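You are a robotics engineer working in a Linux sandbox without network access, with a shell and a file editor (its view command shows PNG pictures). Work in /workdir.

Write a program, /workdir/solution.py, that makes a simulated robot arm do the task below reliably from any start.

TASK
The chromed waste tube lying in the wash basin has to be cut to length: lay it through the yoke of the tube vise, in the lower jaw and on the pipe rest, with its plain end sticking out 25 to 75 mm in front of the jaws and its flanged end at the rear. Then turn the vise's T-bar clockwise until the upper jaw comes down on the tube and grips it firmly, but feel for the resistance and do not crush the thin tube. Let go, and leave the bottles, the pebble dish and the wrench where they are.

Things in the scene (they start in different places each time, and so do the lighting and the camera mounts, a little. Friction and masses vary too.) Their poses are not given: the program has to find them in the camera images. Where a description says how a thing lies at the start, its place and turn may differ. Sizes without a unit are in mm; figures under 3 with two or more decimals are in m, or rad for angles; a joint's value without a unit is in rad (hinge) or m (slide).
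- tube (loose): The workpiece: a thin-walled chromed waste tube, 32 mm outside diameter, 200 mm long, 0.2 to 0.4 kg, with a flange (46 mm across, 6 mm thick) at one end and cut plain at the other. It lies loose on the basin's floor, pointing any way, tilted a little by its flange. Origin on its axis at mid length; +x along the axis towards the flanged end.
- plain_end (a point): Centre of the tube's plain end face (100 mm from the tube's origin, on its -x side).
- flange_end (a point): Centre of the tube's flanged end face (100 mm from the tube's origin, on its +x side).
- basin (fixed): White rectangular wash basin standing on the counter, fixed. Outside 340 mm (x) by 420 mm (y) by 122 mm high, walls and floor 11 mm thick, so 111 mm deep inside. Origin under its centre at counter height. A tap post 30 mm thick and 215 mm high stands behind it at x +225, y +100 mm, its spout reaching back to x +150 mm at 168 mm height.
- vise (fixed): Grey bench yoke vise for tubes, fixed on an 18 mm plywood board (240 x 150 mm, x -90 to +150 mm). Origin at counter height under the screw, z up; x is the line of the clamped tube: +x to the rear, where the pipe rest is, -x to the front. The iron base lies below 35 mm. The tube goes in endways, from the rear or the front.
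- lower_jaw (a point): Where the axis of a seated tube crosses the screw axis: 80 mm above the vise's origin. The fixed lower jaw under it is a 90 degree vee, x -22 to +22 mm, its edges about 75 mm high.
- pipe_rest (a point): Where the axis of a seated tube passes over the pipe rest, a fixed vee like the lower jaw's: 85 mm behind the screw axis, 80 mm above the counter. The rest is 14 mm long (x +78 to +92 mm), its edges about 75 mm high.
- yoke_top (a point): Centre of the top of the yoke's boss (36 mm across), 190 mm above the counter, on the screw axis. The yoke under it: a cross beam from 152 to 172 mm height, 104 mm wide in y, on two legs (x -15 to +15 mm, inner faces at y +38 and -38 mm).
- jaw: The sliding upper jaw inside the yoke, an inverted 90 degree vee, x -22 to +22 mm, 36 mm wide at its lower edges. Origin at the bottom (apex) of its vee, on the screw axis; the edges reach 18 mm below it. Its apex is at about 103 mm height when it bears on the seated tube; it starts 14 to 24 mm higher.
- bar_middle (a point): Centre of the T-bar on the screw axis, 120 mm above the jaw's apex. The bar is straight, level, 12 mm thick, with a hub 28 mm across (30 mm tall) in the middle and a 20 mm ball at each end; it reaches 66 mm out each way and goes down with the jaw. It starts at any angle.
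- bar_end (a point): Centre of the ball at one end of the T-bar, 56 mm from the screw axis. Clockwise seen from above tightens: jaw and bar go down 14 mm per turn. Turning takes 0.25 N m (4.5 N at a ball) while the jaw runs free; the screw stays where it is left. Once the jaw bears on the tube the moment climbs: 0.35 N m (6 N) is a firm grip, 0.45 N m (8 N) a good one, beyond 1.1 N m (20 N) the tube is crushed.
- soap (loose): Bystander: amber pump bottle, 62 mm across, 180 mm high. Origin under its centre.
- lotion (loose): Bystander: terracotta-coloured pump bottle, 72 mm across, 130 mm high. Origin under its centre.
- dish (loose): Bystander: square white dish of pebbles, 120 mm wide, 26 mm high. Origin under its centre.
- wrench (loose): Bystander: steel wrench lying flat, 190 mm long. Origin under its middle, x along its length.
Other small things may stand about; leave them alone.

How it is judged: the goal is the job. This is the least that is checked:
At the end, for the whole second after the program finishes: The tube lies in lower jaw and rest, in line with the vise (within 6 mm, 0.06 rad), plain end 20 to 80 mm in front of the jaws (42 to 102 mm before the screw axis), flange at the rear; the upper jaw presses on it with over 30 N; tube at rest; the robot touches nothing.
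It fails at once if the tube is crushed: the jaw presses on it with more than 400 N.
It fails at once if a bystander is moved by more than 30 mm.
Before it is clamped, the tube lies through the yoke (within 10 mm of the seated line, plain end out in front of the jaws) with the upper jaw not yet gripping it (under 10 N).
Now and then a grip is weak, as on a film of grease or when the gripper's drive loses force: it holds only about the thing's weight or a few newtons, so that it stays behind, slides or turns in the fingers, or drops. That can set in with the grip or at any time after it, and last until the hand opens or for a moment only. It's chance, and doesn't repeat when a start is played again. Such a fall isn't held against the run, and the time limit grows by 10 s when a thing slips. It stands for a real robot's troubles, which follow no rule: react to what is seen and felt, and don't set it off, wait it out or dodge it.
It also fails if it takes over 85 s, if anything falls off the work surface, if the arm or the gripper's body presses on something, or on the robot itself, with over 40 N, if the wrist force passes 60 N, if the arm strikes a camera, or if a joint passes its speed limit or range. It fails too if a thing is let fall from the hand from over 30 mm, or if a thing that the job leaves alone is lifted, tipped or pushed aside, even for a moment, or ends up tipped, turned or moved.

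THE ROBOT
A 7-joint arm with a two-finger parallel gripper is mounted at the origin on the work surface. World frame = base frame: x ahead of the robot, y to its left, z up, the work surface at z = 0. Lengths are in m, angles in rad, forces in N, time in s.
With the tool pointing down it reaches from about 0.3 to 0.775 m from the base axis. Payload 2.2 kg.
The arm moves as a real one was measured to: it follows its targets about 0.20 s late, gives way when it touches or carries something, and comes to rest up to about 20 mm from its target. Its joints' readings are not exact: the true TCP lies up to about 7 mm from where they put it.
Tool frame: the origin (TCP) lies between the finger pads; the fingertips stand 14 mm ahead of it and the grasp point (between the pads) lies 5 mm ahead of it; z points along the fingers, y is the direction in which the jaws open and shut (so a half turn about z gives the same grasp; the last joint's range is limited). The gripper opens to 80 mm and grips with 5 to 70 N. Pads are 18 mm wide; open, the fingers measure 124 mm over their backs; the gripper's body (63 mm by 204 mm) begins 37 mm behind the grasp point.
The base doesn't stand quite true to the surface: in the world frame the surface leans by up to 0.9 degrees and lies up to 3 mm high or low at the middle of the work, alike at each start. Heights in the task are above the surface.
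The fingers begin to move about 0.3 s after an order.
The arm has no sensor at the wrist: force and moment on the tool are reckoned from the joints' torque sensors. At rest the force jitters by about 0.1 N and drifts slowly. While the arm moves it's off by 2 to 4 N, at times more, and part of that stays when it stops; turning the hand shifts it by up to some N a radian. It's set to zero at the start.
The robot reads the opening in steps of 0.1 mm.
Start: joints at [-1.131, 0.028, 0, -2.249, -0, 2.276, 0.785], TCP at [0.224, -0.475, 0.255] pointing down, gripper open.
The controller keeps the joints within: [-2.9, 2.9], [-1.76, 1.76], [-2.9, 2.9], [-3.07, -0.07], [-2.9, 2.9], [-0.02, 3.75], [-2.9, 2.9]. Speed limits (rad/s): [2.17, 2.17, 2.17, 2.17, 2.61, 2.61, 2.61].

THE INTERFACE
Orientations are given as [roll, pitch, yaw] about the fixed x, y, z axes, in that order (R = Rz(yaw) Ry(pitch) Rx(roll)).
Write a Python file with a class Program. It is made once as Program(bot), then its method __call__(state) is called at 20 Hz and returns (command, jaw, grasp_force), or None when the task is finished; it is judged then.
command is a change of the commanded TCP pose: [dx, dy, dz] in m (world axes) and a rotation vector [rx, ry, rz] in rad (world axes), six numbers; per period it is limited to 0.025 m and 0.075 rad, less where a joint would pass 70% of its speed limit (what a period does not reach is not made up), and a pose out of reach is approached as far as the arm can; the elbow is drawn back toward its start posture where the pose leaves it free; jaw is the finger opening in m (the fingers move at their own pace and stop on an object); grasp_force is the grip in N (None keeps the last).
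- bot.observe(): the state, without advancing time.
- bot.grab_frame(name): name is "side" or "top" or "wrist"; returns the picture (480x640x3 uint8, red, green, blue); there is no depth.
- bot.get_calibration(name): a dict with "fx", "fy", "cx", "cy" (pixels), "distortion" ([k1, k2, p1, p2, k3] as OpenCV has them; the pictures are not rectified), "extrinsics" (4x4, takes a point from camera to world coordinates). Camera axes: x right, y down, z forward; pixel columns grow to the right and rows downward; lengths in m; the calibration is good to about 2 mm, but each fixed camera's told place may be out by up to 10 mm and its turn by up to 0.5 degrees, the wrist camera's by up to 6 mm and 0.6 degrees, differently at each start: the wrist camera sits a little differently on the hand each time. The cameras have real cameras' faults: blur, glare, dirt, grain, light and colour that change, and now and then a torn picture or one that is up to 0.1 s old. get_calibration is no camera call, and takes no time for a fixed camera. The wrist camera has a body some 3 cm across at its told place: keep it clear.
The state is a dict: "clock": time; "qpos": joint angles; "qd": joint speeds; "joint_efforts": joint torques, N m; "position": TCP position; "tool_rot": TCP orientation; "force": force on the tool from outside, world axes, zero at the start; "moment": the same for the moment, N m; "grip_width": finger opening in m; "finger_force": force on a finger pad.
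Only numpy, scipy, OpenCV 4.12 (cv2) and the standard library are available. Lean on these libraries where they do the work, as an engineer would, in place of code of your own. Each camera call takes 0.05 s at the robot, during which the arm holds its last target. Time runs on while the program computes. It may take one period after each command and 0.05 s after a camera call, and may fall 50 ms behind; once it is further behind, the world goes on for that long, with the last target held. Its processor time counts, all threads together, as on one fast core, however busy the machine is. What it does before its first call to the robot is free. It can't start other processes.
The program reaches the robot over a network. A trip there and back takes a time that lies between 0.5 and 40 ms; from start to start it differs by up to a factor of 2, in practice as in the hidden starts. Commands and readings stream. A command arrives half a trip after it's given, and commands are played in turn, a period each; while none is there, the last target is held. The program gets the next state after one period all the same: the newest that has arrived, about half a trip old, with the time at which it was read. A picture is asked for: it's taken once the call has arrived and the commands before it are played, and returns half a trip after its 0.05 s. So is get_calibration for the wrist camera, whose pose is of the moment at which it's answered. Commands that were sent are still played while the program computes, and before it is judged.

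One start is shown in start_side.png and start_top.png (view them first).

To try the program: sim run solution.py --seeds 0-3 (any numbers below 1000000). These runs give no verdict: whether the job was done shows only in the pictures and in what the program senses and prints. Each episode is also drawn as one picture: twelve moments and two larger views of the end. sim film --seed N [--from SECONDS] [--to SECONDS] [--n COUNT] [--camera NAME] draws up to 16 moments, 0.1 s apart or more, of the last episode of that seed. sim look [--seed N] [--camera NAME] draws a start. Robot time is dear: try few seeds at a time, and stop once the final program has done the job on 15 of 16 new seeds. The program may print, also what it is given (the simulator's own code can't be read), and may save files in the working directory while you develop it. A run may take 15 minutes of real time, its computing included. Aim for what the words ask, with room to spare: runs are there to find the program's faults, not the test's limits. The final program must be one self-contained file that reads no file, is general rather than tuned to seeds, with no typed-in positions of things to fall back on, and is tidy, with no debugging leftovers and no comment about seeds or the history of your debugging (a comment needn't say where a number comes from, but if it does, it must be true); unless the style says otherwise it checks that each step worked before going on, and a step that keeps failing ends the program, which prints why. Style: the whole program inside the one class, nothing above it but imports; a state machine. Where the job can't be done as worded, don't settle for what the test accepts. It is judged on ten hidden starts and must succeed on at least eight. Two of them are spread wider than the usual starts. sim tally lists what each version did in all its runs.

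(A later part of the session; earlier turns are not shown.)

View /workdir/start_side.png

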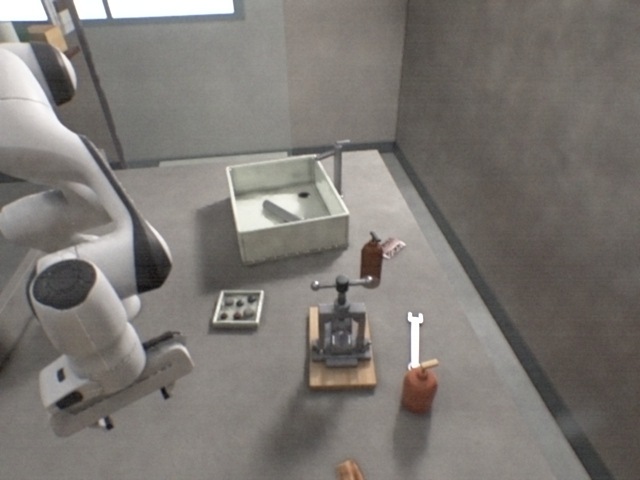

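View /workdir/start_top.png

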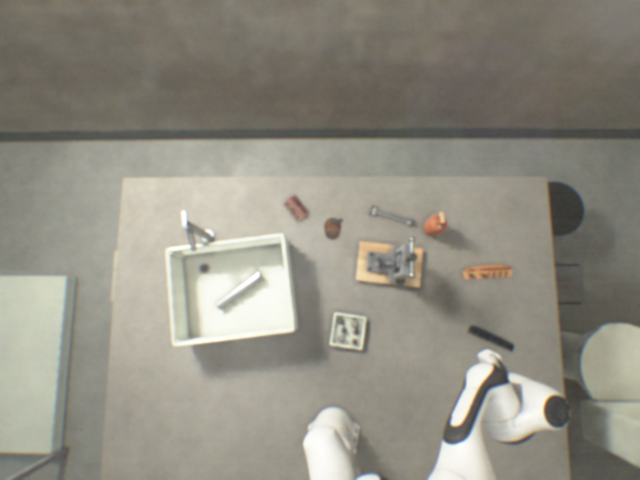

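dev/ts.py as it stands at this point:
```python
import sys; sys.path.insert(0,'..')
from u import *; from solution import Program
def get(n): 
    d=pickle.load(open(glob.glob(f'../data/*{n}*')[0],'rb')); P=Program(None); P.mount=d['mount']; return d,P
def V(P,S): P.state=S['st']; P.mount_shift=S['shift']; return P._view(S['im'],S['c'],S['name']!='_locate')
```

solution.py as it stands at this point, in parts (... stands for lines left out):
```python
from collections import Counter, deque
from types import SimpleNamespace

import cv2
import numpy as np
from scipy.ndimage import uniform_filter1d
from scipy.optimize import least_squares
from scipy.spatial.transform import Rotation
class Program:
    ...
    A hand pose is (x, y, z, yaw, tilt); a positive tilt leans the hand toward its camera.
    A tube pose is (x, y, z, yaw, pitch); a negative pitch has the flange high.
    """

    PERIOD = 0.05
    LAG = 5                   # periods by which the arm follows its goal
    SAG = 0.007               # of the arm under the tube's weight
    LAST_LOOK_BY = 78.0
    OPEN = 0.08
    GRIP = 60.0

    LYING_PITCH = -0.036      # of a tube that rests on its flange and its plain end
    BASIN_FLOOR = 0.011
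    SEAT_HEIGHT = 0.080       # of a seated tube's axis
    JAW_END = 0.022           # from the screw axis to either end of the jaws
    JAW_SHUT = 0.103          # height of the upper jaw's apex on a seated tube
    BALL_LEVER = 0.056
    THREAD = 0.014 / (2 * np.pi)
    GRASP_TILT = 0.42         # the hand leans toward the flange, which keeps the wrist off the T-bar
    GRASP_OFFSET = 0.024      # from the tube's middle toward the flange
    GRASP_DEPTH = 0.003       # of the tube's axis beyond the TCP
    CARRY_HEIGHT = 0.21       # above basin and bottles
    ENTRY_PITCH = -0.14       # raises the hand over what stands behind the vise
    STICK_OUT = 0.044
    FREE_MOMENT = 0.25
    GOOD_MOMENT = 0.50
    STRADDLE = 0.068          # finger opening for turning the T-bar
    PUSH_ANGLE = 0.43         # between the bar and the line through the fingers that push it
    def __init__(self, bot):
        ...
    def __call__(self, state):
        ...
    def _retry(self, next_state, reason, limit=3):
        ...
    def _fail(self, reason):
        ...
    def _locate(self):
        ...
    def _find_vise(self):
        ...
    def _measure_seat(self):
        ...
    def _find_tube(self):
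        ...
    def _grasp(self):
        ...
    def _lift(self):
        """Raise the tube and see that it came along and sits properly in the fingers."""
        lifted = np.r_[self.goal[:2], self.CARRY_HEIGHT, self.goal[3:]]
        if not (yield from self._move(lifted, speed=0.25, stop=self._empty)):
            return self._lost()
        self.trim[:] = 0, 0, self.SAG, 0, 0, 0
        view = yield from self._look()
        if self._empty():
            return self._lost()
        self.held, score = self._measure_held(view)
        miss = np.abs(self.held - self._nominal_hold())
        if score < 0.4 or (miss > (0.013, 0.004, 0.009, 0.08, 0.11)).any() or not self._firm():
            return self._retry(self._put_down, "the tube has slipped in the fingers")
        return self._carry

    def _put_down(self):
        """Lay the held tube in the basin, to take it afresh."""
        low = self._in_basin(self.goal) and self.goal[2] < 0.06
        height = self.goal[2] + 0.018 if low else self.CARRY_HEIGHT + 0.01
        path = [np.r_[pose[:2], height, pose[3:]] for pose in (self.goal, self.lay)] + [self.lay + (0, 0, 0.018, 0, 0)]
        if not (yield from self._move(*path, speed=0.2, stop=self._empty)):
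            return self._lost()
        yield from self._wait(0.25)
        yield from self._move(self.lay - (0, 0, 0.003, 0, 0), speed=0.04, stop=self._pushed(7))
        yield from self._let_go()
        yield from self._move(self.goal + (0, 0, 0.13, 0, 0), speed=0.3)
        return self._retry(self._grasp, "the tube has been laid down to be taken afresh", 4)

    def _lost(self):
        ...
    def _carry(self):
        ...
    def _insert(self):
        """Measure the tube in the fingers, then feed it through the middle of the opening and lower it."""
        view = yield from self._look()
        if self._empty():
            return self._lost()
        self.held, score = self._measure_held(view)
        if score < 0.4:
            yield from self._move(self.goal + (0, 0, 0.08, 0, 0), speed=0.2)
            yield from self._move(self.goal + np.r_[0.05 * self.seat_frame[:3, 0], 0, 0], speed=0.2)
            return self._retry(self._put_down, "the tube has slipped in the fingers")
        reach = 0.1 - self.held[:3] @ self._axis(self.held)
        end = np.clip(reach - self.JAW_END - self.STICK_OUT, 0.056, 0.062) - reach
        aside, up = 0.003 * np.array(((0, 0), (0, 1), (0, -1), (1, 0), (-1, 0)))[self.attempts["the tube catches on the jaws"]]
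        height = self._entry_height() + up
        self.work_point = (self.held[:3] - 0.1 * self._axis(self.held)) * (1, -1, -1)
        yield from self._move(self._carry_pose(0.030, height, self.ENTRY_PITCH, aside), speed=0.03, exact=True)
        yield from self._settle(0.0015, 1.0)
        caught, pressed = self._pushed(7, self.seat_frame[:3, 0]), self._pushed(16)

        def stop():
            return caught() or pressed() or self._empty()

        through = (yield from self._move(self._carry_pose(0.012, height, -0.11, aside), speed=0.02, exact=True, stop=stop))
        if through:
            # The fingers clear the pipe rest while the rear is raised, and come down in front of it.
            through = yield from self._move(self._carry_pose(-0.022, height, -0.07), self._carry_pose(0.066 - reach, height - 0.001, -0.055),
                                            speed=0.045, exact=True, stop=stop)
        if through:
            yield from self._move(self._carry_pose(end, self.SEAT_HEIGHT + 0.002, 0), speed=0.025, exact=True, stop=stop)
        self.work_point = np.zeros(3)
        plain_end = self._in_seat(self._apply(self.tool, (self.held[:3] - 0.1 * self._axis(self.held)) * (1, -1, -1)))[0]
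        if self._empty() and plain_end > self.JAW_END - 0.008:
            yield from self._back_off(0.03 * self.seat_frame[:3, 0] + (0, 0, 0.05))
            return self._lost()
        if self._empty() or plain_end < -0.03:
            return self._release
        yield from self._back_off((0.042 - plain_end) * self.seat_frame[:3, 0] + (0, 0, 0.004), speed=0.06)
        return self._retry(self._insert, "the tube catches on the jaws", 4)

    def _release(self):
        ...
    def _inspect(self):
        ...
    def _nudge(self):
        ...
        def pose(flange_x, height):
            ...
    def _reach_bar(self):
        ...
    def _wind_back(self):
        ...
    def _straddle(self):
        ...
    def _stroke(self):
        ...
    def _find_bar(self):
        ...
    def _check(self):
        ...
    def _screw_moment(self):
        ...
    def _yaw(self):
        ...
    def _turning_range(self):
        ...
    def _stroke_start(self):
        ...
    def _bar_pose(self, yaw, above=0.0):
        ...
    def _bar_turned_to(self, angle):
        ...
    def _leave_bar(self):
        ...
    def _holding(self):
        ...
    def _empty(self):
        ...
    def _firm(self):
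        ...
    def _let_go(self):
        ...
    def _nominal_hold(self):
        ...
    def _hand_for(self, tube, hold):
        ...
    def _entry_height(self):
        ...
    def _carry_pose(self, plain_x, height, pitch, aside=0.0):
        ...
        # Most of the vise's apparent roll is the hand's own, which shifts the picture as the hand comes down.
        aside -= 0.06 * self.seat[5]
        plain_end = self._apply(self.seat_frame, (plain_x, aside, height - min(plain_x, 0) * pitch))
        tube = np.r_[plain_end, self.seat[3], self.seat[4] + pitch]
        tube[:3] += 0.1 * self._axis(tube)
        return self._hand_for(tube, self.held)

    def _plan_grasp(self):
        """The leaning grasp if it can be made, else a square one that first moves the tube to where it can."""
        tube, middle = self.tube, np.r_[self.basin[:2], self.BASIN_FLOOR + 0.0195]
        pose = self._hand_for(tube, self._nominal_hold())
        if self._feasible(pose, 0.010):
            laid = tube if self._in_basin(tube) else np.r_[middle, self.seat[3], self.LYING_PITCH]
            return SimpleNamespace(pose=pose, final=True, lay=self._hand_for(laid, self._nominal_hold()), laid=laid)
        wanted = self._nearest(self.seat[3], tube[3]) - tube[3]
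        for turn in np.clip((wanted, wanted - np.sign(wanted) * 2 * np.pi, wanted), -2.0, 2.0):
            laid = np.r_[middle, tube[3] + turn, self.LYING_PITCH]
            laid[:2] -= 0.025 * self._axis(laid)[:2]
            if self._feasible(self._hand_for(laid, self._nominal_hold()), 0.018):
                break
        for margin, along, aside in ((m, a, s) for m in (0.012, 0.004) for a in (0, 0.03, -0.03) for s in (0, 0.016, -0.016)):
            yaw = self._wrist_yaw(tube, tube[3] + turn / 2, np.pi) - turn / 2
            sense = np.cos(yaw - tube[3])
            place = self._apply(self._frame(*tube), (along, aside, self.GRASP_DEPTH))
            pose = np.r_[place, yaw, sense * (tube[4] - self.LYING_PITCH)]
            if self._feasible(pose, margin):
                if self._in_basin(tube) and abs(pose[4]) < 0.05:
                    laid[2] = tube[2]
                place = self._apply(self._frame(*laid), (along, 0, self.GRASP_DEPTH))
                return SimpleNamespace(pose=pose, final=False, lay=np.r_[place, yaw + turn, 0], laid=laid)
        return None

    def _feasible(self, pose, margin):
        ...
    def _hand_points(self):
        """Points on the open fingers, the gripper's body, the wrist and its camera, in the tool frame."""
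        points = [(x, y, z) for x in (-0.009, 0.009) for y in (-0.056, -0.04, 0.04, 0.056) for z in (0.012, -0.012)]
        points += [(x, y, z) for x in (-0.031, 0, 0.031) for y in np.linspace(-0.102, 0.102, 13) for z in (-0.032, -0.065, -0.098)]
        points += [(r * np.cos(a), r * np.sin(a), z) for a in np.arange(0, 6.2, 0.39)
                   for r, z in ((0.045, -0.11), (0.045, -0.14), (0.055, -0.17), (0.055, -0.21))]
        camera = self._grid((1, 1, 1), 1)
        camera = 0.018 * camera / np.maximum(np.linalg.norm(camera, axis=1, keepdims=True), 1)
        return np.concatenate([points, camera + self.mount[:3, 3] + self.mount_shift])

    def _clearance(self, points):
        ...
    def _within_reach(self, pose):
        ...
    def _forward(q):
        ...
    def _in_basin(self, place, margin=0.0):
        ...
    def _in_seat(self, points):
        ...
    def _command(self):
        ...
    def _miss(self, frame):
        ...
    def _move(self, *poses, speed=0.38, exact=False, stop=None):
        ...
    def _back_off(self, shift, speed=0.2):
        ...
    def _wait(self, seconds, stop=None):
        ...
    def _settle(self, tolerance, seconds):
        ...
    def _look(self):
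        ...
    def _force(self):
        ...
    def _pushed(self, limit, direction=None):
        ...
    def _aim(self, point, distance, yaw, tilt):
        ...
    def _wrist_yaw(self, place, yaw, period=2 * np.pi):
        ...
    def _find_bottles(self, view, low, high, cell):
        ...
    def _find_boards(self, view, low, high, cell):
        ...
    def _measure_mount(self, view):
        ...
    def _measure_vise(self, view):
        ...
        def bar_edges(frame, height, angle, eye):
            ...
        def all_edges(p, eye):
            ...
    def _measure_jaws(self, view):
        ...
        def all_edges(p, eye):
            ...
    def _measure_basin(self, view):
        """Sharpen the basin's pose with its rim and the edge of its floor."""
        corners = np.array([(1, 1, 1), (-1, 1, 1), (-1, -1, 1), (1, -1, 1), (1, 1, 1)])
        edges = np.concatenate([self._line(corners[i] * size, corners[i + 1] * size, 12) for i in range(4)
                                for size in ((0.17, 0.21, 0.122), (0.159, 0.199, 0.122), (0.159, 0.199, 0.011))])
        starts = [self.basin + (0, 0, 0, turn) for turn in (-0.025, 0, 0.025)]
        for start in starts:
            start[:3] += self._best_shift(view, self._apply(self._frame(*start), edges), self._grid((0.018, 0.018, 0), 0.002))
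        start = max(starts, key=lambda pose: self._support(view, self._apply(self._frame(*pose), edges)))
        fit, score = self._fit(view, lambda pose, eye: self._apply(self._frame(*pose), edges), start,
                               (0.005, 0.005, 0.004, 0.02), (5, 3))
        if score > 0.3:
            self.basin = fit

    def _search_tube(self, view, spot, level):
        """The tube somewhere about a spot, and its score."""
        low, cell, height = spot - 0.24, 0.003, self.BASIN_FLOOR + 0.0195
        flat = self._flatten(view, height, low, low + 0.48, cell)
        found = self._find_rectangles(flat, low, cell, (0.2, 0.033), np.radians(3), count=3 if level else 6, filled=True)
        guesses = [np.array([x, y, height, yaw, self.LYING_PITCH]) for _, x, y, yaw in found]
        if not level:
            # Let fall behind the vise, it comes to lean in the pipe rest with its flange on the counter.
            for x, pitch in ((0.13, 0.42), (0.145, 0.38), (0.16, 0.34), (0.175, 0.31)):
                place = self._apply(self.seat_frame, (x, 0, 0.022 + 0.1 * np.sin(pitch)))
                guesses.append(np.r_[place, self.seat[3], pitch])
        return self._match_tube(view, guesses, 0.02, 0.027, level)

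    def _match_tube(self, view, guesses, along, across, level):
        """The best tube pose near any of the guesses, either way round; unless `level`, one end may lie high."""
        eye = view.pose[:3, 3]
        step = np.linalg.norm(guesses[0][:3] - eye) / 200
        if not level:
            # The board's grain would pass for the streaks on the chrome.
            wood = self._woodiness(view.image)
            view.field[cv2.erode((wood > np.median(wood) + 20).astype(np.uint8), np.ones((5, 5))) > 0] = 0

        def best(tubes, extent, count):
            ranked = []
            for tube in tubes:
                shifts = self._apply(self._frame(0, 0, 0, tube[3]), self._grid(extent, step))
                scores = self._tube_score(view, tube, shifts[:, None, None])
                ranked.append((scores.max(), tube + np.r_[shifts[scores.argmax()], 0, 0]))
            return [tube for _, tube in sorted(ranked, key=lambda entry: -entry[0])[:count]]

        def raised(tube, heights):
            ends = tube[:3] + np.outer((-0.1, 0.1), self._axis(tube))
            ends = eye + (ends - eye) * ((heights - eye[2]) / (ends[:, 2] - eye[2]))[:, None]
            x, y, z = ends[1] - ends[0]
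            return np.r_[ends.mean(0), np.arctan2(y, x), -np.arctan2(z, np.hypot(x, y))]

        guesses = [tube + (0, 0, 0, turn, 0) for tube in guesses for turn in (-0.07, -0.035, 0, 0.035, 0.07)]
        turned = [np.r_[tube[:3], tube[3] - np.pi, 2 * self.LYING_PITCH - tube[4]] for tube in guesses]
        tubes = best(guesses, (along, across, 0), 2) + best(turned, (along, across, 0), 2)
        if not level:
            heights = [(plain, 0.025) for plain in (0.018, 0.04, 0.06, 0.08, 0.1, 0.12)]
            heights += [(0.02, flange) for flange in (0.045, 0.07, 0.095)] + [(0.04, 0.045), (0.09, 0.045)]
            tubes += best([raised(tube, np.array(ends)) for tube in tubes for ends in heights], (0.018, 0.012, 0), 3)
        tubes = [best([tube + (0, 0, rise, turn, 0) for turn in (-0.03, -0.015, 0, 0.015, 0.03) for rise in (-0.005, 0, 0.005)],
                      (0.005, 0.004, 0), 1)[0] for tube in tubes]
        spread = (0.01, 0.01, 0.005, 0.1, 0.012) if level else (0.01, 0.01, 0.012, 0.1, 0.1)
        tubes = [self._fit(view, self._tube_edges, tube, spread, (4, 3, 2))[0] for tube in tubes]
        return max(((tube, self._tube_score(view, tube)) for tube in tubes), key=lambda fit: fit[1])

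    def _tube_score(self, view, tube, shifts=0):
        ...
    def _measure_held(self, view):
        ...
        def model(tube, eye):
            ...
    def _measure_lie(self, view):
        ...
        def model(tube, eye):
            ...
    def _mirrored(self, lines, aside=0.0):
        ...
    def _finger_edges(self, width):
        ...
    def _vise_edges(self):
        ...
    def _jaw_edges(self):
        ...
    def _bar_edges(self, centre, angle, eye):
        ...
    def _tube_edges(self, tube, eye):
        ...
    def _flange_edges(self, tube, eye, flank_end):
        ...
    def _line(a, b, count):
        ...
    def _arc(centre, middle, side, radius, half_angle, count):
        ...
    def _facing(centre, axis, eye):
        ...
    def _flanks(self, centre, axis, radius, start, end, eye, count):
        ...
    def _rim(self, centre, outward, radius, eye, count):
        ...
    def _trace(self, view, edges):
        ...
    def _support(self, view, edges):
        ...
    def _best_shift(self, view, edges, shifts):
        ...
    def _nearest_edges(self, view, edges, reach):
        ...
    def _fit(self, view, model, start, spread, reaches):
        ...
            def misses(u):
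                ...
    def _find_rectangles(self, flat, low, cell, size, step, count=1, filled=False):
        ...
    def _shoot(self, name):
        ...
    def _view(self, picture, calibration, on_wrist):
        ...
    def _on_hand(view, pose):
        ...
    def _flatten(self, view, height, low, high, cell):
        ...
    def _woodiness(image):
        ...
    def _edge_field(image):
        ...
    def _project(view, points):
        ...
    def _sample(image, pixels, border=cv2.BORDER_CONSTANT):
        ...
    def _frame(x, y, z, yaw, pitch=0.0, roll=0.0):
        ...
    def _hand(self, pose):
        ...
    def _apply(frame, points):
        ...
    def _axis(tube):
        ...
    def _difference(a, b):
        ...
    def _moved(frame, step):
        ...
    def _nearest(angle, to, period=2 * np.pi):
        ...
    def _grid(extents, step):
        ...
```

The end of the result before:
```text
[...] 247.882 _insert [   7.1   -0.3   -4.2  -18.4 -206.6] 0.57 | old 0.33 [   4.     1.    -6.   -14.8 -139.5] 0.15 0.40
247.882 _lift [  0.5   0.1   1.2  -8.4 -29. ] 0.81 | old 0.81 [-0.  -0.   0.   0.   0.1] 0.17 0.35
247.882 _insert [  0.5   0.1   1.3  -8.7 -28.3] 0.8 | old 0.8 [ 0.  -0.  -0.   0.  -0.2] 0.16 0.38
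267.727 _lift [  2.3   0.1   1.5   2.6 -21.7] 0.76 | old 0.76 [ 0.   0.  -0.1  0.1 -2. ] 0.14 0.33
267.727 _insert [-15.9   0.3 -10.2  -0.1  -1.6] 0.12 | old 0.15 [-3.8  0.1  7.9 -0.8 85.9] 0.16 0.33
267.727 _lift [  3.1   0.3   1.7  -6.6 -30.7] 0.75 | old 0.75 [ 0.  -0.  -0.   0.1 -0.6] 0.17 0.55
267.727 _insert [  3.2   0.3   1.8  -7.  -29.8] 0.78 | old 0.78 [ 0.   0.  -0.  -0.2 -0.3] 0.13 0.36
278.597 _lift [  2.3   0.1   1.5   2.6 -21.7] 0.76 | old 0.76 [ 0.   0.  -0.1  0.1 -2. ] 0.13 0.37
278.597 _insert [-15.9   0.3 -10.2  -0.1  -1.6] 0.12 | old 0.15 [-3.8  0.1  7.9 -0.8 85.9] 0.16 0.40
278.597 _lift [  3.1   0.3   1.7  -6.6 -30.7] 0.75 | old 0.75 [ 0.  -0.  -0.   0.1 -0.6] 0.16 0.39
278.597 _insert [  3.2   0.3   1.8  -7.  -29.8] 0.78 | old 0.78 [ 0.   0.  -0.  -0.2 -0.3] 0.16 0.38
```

```bash
cd /workdir; python3 - <<'X'
s=open('solution.py').read()
def rep(a,b):
    global s
    assert s.count(a)==1,a
    s=s.replace(a,b)
rep('''        self.held, score = self._measure_held(view)
        if score < 0.4:
            yield from self._move(self.goal + (0, 0, 0.08, 0, 0), speed=0.2)
            yield from self._move(self.goal + np.r_[0.05 * self.seat_frame[:3, 0], 0, 0], speed=0.2)
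''','''        self.held, score = self._measure_held(view)
        if score < 0.45 or abs(self.held[4] + self.GRASP_TILT) > 0.17 or not self._firm():
            back = self.goal + np.r_[0.01 * self.seat_frame[:3, 0], 0, 0]
            yield from self._move(back + (0, 0, 0.08, 0, 0), back + np.r_[0.04 * self.seat_frame[:3, 0] + (0, 0, 0.09), 0, 0], speed=0.2)
''')
rep('''        if score < 0.4 or (miss >''','''        if score < 0.45 or (miss >''')
rep('''        if not level:
            # Let fall behind the vise, it comes to lean in the pipe rest with its flange on the counter.
            for x, pitch in ((0.13, 0.42), (0.145, 0.38), (0.16, 0.34), (0.175, 0.31)):
                place = self._apply(self.seat_frame, (x, 0, 0.022 + 0.1 * np.sin(pitch)))
                guesses.append(np.r_[place, self.seat[3], pitch])
        return self._match_tube''','''        return self._match_tube''')
rep('''np.ones((5, 5))) > 0] = 0
''','''np.ones((5, 5))) > 0] = 0
            # Let fall behind the vise, the tube comes to lean in the pipe rest with its flange on the counter.
            guesses = guesses + [np.r_[self._apply(self.seat_frame, (x, 0, 0.022 + 0.1 * np.sin(pitch))), self.seat[3], pitch]
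                                 for x, pitch in ((0.13, 0.42), (0.145, 0.38), (0.16, 0.34), (0.175, 0.31))]
''')
rep("self._move(*path, speed=0.2, stop=self._empty)","self._move(*path, speed=0.27, stop=self._empty)")
open('solution.py','w').write(s)
X
cd dev; cat > tl.py <<'X'
from ts import *; import time
for n in ('278.597','267.727','021.858','008.626','014.490'):
    d,P=get(n)
    for i,S in enumerate(d['shots']):
        if S['name']=='_grasp':
            P.seat=S['seat']; P.seat_frame=P._frame(*P.seat); P.basin=S['basin']; t=time.process_time()
            r=P._match_tube(V(P,S),[S['tube']],.014,.014,False); print(n,i,S['tube'],'->',r[0],round(float(r[1]),2),'%.2f'%(time.process_time()-t))
X
python3 tl.py
```

```text
278.597 4 [ 0.4982  0.3652  0.035  -2.6046 -0.0361] -> [ 0.4965  0.3669  0.0341 -2.5943 -0.0182] 0.63 0.68
278.597 5 [ 0.511   0.3344  0.0351 -4.5213 -0.036 ] -> [ 0.5173  0.3425  0.0357 -4.4992 -0.0411] 0.79 0.68
278.597 9 [ 0.496  -0.1584  0.0417  1.6752  0.1509] -> [ 0.4985 -0.1488  0.0538  1.6961  0.3651] 0.59 0.43
278.597 11 [ 0.4958 -0.151   0.0528  1.5887  0.2913] -> [ 0.5016 -0.1469  0.0541  1.656   0.3889] 0.59 0.46
278.597 12 [ 0.511   0.3344  0.0305  1.7619 -0.036 ] -> [ 0.5132  0.335   0.0354  1.77   -0.0422] 0.78 0.71
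267.727 4 [ 0.4982  0.3652  0.035  -2.6046 -0.0361] -> [ 0.4965  0.3669  0.0341 -2.5943 -0.0182] 0.63 0.69
267.727 5 [ 0.511   0.3344  0.0351 -4.5213 -0.036 ] -> [ 0.5173  0.3425  0.0357 -4.4992 -0.0411] 0.79 0.72
267.727 9 [ 0.496  -0.1584  0.0417  1.6752  0.1509] -> [ 0.4985 -0.1488  0.0538  1.6961  0.3651] 0.59 0.45
267.727 11 [ 0.4958 -0.151   0.0528  1.5887  0.2913] -> [ 0.5016 -0.1469  0.0541  1.656   0.3889] 0.59 0.45
267.727 12 [ 0.511   0.3344  0.0305  1.7619 -0.036 ] -> [ 0.5132  0.335   0.0354  1.77   -0.0422] 0.78 0.69
021.858 4 [ 0.5008  0.3303  0.0354  2.0404 -0.0358] -> [ 0.4989  0.3343  0.0355  2.0464 -0.0249] 0.81 0.71
021.858 9 [ 0.449  -0.203   0.0212  1.227  -0.0419] -> [ 0.5344 -0.1456  0.0129  1.3392 -0.0252] 0.43 0.51
021.858 11 [ 0.5301 -0.1342  0.0459  1.2792  0.2043] -> [ 0.5353 -0.1243  0.0577  1.2921  0.4056] 0.51 0.47
021.858 12 [ 0.4941  0.2591  0.0305  1.3051 -0.036 ] -> [ 0.5017  0.2561  0.0344  1.2164 -0.0398] 0.79 0.78
008.626 4 [ 0.5106  0.3594  0.0345  0.2029 -0.0357] -> [ 0.5091  0.3616  0.0346  0.2111 -0.0592] 0.73 0.74
008.626 5 [ 0.4799  0.2932  0.0335  1.3761 -0.036 ] -> [ 0.4886  0.2899  0.0349  1.3609 -0.0468] 0.64 0.71
008.626 8 [ 0.5014  0.2965  0.0346  1.3426 -0.0309] -> [ 0.4999  0.2996  0.0352  1.3485 -0.0468] 0.66 0.73
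014.490 4 [ 0.5566  0.3314  0.0359  1.8366 -0.0361] -> [ 0.5526  0.3343  0.0352  1.8431 -0.0411] 0.71 0.77
014.490 8 [ 0.6169 -0.088   0.0586 -1.922   0.2182] -> [ 0.6251 -0.081   0.0544  1.2542  0.3391] 0.58 0.46
014.490 9 [ 0.527   0.2558  0.0305  1.4272 -0.036 ] -> [ 0.5355  0.2501  0.0342  1.3485 -0.0491] 0.76 0.78
```

```bash
cd /workdir; sed -i 's/_on_hand/_seen_from/g' solution.py; sed -i 's/_on_hand/_seen_from/g' dev/t*.py; awk 'length>124{print FILENAME":"NR": "length": "$0}' solution.py; python3 - <<'X'
import re
s=open('/workdir/solution.py').read()
for n in set(re.findall(r'def (_\w+)',s))|set(re.findall(r'^    ([A-Z_]+) =',s,re.M))|set(re.findall(r'self\.([a-z_]+)\b',s)):
    if len(re.findall(r'\b'+n+r'\b',s))<2: print('unused',n)
X
```

```text
solution.py:194: 130:         yield from self._move((above + self.goal) / 2 * (1, 1, 0, 1, 1) + (0, 0, max(above[2] + 0.07, self.goal[2]), 0, 0), above)
solution.py:271: 137:             yield from self._move(back + (0, 0, 0.08, 0, 0), back + np.r_[0.04 * self.seat_frame[:3, 0] + (0, 0, 0.09), 0, 0], speed=0.2)
solution.py:275: 127:         aside, up = 0.003 * np.array(((0, 0), (0, 1), (0, -1), (1, 0), (-1, 0)))[self.attempts["the tube catches on the jaws"]]
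solution.py:288: 141:             through = yield from self._move(self._carry_pose(-0.022, height, -0.07), self._carry_pose(0.066 - reach, height - 0.001, -0.055),
solution.py:309: 125:         yield from self._move(self.goal + np.r_[0.02 * self.seat_frame[:3, 0] + (0, 0, 0.045), 0, 0], self.behind, speed=0.2)
solution.py:365: 126:         if not (yield from self._move(self._bar_pose(self.goal[3]), speed=0.09, stop=lambda: self.state["finger_force"] > 3)):
solution.py:503: 126:         for margin, along, aside in ((m, a, s) for m in (0.012, 0.004) for a in (0, 0.03, -0.03) for s in (0, 0.016, -0.016)):
solution.py:525: 131:         points += [(x, y, z) for x in (-0.031, 0, 0.031) for y in np.linspace(-0.102, 0.102, 13) for z in (-0.032, -0.065, -0.098)]
solution.py:634: 141:         yield from self._wait(0.5, stop=lambda: np.abs(self._difference(self.tools[0], self.tool) * (1, 1, 1, 0.3, 0.3, 0.3)).max() < 0.0003)
solution.py:737: 126:             start[:3] += self._best_shift(view, self._apply(self._frame(*start), edges), self._grid((0.018, 0.018, 0), 0.002))
solution.py:761: 126:             guesses = guesses + [np.r_[self._apply(self.seat_frame, (x, 0, 0.022 + 0.1 * np.sin(pitch))), self.seat[3], pitch]
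solution.py:785: 128:         tubes = [best([tube + (0, 0, rise, turn, 0) for turn in (-0.03, -0.015, 0, 0.015, 0.03) for rise in (-0.005, 0, 0.005)],
solution.py:838: 126:         entered = score > 0.35 and plain[0] < self.JAW_END and np.hypot(over_rest[1], over_rest[2] - self.SEAT_HEIGHT) < 0.006
solution.py:879: 125:             edges += [*self._flanks(centre, way, 0.006, 0.02, 0.045, eye, 5), self._arc(ball, outward, side, 0.010, 2.2, 12)]
solution.py:883: 127:         """Outline of the whole tube: 48 pieces of flank, 10 of the plain end, 8 of the flanged end, then the flange's ears."""
unused __init__
unused __call__
```

```bash
cd /workdir; python3 - <<'X'
s=open('solution.py').read()
def rep(a,b):
    global s
    assert s.count(a)==1,a
    s=s.replace(a,b)
rep('''        yield from self._move((above + self.goal) / 2 * (1, 1, 0, 1, 1) + (0, 0, max(above[2] + 0.07, self.goal[2]), 0, 0), above)
''','''        halfway = (above + self.goal) / 2
        halfway[2] = max(above[2] + 0.07, self.goal[2])
        yield from self._move(halfway, above)
''')
rep('''            back = self.goal + np.r_[0.01 * self.seat_frame[:3, 0], 0, 0]
            yield from self._move(back + (0, 0, 0.08, 0, 0), back + np.r_[0.04 * self.seat_frame[:3, 0] + (0, 0, 0.09), 0, 0], speed=0.2)
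''','''            yield from self._move(self._drawn_back(0.01, 0.08), self._drawn_back(0.05, 0.09), speed=0.2)
''')
rep('''        aside, up = 0.003 * np.array(((0, 0), (0, 1), (0, -1), (1, 0), (-1, 0)))[self.attempts["the tube catches on the jaws"]]
''','''        catching = "the tube catches on the jaws"
        aside, up = 0.003 * np.array(((0, 0), (0, 1), (0, -1), (1, 0), (-1, 0)))[self.attempts[catching]]
''')
rep('''self._retry(self._insert, "the tube catches on the jaws", 4)''','''self._retry(self._insert, catching, 4)''')
rep('''        self.work_point = (self.held[:3] - 0.1 * self._axis(self.held)) * (1, -1, -1)
''','''        self.work_point = tip = (self.held[:3] - 0.1 * self._axis(self.held)) * (1, -1, -1)
''')
rep('''self._in_seat(self._apply(self.tool, (self.held[:3] - 0.1 * self._axis(self.held)) * (1, -1, -1)))[0]''','''self._in_seat(self._apply(self.tool, tip))[0]''')
rep('''        through = (yield from self._move(self._carry_pose(0.012, height, -0.11, aside), speed=0.02, exact=True, stop=stop))
''','''        through = yield from self._move(self._carry_pose(0.012, height, -0.11, aside), speed=0.02, exact=True, stop=stop)
''')
rep('''            through = yield from self._move(self._carry_pose(-0.022, height, -0.07), self._carry_pose(0.066 - reach, height - 0.001, -0.055),
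                                            speed=0.045, exact=True, stop=stop)
''','''            path = self._carry_pose(-0.022, height, -0.07), self._carry_pose(0.066 - reach, height - 0.001, -0.055)
            through = yield from self._move(*path, speed=0.045, exact=True, stop=stop)
''')
rep('''self._move(self.goal + np.r_[0.02 * self.seat_frame[:3, 0] + (0, 0, 0.045), 0, 0], self.behind, speed=0.2)''','''self._move(self._drawn_back(0.02, 0.045), self.behind, speed=0.2)''')
rep('''    def _plan_grasp(self):''','''    def _drawn_back(self, back, up):
        """The hand's goal, moved toward the vise's rear and upward."""
        return self.goal + np.r_[back * self.seat_frame[:3, 0] + (0, 0, up), 0, 0]

    def _plan_grasp(self):''')
rep('''        if not (yield from self._move(self._bar_pose(self.goal[3]), speed=0.09, stop=lambda: self.state["finger_force"] > 3)):
''','''        down = self._bar_pose(self.goal[3])
        if not (yield from self._move(down, speed=0.09, stop=lambda: self.state["finger_force"] > 3)):
''')
rep('''in ((m, a, s) for m in (0.012, 0.004) for a in (0, 0.03, -0.03) for s in (0, 0.016, -0.016)):''','''in product((0.012, 0.004), (0, 0.03, -0.03), (0, 0.016, -0.016)):''')
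rep('''from types import''','''from itertools import product
from types import''')
rep('''[(x, y, z) for x in (-0.009, 0.009) for y in (-0.056, -0.04, 0.04, 0.056) for z in (0.012, -0.012)]''','''list(product((-0.009, 0.009), (-0.056, -0.04, 0.04, 0.056), (0.012, -0.012)))''')
rep('''[(x, y, z) for x in (-0.031, 0, 0.031) for y in np.linspace(-0.102, 0.102, 13) for z in (-0.032, -0.065, -0.098)]''','''product((-0.031, 0, 0.031), np.linspace(-0.102, 0.102, 13), (-0.032, -0.065, -0.098))''')
rep('''        yield from self._wait(0.5, stop=lambda: np.abs(self._difference(self.tools[0], self.tool) * (1, 1, 1, 0.3, 0.3, 0.3)).max() < 0.0003)
''','''        still = np.repeat((0.0003, 0.001), 3)
        yield from self._wait(0.5, stop=lambda: (np.abs(self._difference(self.tools[0], self.tool)) < still).all())
''')
rep('''        for start in starts:
            start[:3] += self._best_shift(view, self._apply(self._frame(*start), edges), self._grid((0.018, 0.018, 0), 0.002))
''','''        shifts = self._grid((0.018, 0.018, 0), 0.002)
        for start in starts:
            start[:3] += self._best_shift(view, self._apply(self._frame(*start), edges), shifts)
''')
rep('''            guesses = guesses + [np.r_[self._apply(self.seat_frame, (x, 0, 0.022 + 0.1 * np.sin(pitch))), self.seat[3], pitch]
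                                 for x, pitch in ((0.13, 0.42), (0.145, 0.38), (0.16, 0.34), (0.175, 0.31))]
''','''            for x, pitch in ((0.13, 0.42), (0.145, 0.38), (0.16, 0.34), (0.175, 0.31)):
                place = self._apply(self.seat_frame, (x, 0, 0.022 + 0.1 * np.sin(pitch)))
                guesses = [*guesses, np.r_[place, self.seat[3], pitch]]
''')
rep('''        tubes = [best([tube + (0, 0, rise, turn, 0) for turn in (-0.03, -0.015, 0, 0.015, 0.03) for rise in (-0.005, 0, 0.005)],
                      (0.005, 0.004, 0), 1)[0] for tube in tubes]
''','''        changes = [(0, 0, rise, turn, 0) for turn in (-0.03, -0.015, 0, 0.015, 0.03) for rise in (-0.005, 0, 0.005)]
        tubes = [best(tube + changes, (0.005, 0.004, 0), 1)[0] for tube in tubes]
''')
rep('''        entered = score > 0.35 and plain[0] < self.JAW_END and np.hypot(over_rest[1], over_rest[2] - self.SEAT_HEIGHT) < 0.006
''','''        on_rest = np.hypot(over_rest[1], over_rest[2] - self.SEAT_HEIGHT) < 0.006
        entered = score > 0.35 and plain[0] < self.JAW_END and on_rest
''')
rep('''            edges += [*self._flanks(centre, way, 0.006, 0.02, 0.045, eye, 5), self._arc(ball, outward, side, 0.010, 2.2, 12)]
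''','''            edges += self._flanks(centre, way, 0.006, 0.02, 0.045, eye, 5)
            edges.append(self._arc(ball, outward, side, 0.010, 2.2, 12))
''')
rep('''"""Outline of the whole tube: 48 pieces of flank, 10 of the plain end, 8 of the flanged end, then the flange's ears."""''','''"""The whole tube: 48 pieces of flank, 10 of the plain end, 8 of the flanged end, then the flange's ears."""''')
rep('''"the tube has been laid down to be taken afresh"''','''"the tube needs a better grasp"''')
rep('''    LAST_LOOK_BY = 78.0
''','''    LAST_LOOK_BY = 78.0       # s; later there is no time for it
''')
open('solution.py','w').write(s)
X
cat solution.py dev/hook.txt > dev/run.py; sim run --help | head -20; sim run dev/run.py --seeds 9,41,28,37
```

```text
usage: sim run [-h] [--seeds SEEDS] [--film] program

positional arguments:
  program

options:
  -h, --help     show this help message and exit
  --seeds SEEDS
  --film
seed 9: ran (79.72 s, 3.9 s of it while the program computed)
  peaks (forces smoothed over 0.04 s; joint_speed as a share of its limit): {'wrist_N': 13.14, 'joint_speed': 0.55}
  printed:
      vise [ 0.6193 -0.3289 -0.0045  1.7007] [ 0.6199 -0.3267  0.242   1.6746] 0.75
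      tube [ 0.4799  0.287   0.0342 -2.8063 -0.0357] 0.56
      tube [ 0.4757  0.2869  0.0349 -2.7968 -0.0317] 0.8
    21.8 s: the tube needs a better grasp; trying again
      tube [ 0.5214  0.2717  0.0342 -4.5524 -0.0401] 0.75
      held [   7.     0.4   -3.5   -1.2 -203.9] 0.63
    28.4 s: the tube has slipped in the fingers; trying again
    32.0 s: the tube needs a better grasp; trying again
      tube [ 0.5191  0.2674  0.0341 -4.5585 -0.0418] 0.76
      held [  1.2   0.2   2.5  -3.7 -28.6] 0.82
      held [  1.2   0.3   2.4  -4.4 -29. ] 0.78
      lie 0.68 True True 45.7 [132.2591   0.7075  83.9227]
      bar: left -0.08 rad, moment 0.53 ff 7.9
      lie 0.68 True True 46.1 [131.8844   0.2105  83.9632]
    78.1 s: done: clamped with 0.53 N m, the plain end 46 mm in front of the jaws
      insert dF 2.8
      peak ff 9.9 free 4.0
    locate@0.0 find_vise@2.9 measure_seat@6.0 find_tube@8.8 grasp@11.6 put_down@17.8 grasp@21.8 lift@26.7 put_down@28.4 grasp@32.0 lift@36.8 carry@38.5 insert@41.0 release@46.5 inspect@48.6 reach_bar@49.4 straddle@52.1 stroke@52.6 wind_back@55.1 straddle@57.8 stroke@58.3 wind_back@61.1 straddle@63.7 stroke@64.2 wind_back@67.0 straddle@69.7 stroke@70.2 check@75.1
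    /workdir/data/s_1799216569.233.pkl
seed 41: ran (61.21 s, 2.73 s of it while the program computed)
  peaks (forces smoothed over 0.04 s; joint_speed as a share of its limit): {'wrist_N': 12.9, 'joint_speed': 0.63}
  printed:
      vise [ 0.5555 -0.2275 -0.0073  1.724 ] [ 0.5544 -0.2281  0.2362  0.2032] 0.74
      tube [ 0.6023  0.2799  0.0344  2.1669 -0.0354] 0.58
      tube [ 0.5994  0.2844  0.0357  2.1772 -0.0306] 0.76
    18.7 s: the tube needs a better grasp; trying again
      tube [ 0.6253  0.2469  0.0347  1.7701 -0.0335] 0.65
      held [  5.9   0.2   1.7   0.4 -23.4] 0.78
      held [  5.8   0.2   1.9   1.2 -21.9] 0.72
      lie 0.65 True True 43.6 [134.3741   0.456   83.561 ]
      bar: left -0.10 rad, moment 0.51 ff 5.4
      lie 0.66 True True 43.9 [134.0592   0.21    83.7992]
    59.5 s: done: clamped with 0.51 N m, the plain end 44 mm in front of the jaws
      insert dF 3.3
      peak ff 6.6 free 2.9
    locate@0.0 find_vise@1.4 measure_seat@4.2 find_tube@7.1 grasp@9.7 put_down@15.6 grasp@18.7 lift@23.4 carry@25.2 insert@27.4 release@32.7 inspect@34.6 reach_bar@35.5 straddle@38.3 stroke@38.8 wind_back@42.4 straddle@45.1 stroke@45.6 wind_back@48.4 straddle@51.0 stroke@51.5 check@56.5
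    /workdir/data/s_1799216548.085.pkl
seed 28: ran (49.53 s, 2.37 s of it while the program computed)
  peaks (forces smoothed over 0.04 s; joint_speed as a share of its limit): {'wrist_N': 10.12, 'joint_speed': 0.55}
  printed:
      vise [ 0.6193 -0.2192 -0.0036  1.2799] [ 0.6186 -0.2189  0.2346  0.7417] 0.67
      tube [ 0.5153  0.3977  0.0354  2.1216 -0.0358] 0.5
      tube [ 0.5106  0.3989  0.0359  2.1272 -0.0371] 0.64
      held [  4.6   0.2   1.6 -10.3 -46.3] 0.74
      held [  4.7   0.3   1.5 -11.  -48.3] 0.52
      lie 0.51 True True 44.9 [133.1074   0.3885  82.861 ]
      bar: left -0.11 rad, moment 0.51 ff 6.1
      lie 0.52 True True 43.7 [134.2293  -0.0479  83.8631]
    47.9 s: done: clamped with 0.51 N m, the plain end 44 mm in front of the jaws
      insert dF 3.4
      peak ff 7.9 free 3.2
    locate@0.0 find_vise@1.4 measure_seat@4.1 find_tube@6.9 grasp@9.8 lift@15.9 carry@17.6 insert@20.3 release@26.1 inspect@28.1 reach_bar@28.6 straddle@32.0 stroke@32.5 wind_back@36.5 straddle@39.1 stroke@39.6 check@44.9
    /workdir/data/s_1799216534.422.pkl
seed 37: ran (54.24 s, 2.38 s of it while the program computed)
  peaks (forces smoothed over 0.04 s; joint_speed as a share of its limit): {'wrist_N': 11.54, 'joint_speed': 0.62}
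  printed:
      vise [ 0.5841 -0.2502 -0.0039  1.6542] [ 0.5841 -0.2492  0.2423  0.5544] 0.77
      tube [ 0.4788  0.2648  0.0336  1.1671 -0.0371] 0.65
      tube [ 0.477   0.2659  0.0325  1.174  -0.0428] 0.81
      held [ -2.1   0.2   2.2 -10.3 -30.6] 0.81
      held [ -1.8   0.2   2.   -9.8 -34.9] 0.84
      lie 0.75 True True 45.7 [132.3      0.4385  83.2735]
      bar: left -0.19 rad, moment 0.52 ff 7.1
      lie 0.75 True True 46.2 [131.7941   0.0586  83.2389]
    52.6 s: done: clamped with 0.52 N m, the plain end 46 mm in front of the jaws
      insert dF 2.3
      peak ff 8.7 free 3.6
    locate@0.0 find_vise@1.4 measure_seat@4.4 find_tube@7.2 grasp@9.9 lift@15.7 carry@17.4 insert@19.7 release@25.0 inspect@27.0 reach_bar@27.9 straddle@30.9 stroke@31.4 wind_back@35.3 straddle@37.9 stroke@38.4 wind_back@41.2 straddle@43.9 stroke@44.4 check@49.6
    /workdir/data/s_1799216540.176.pkl
seed 9 drawn, picture: /workdir/pics/film_32_9.png
seed 28 drawn, picture: /workdir/pics/film_32_28.png
seed 37 drawn, picture: /workdir/pics/film_32_37.png
seed 41 drawn, picture: /workdir/pics/film_32_41.png
4 run
```

```bash
cd /workdir; sed -i 's/if score < 0.45 or/if score < 0.4 or/' solution.py; grep -n "score < 0.4 or" solution.py
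```

View /workdir/pics/film_32_28.png

```text
234:        if score < 0.4 or (miss > (0.013, 0.004, 0.009, 0.08, 0.11)).any() or not self._firm():
272:        if score < 0.4 or abs(self.held[4] + self.GRASP_TILT) > 0.17 or not self._firm():
```

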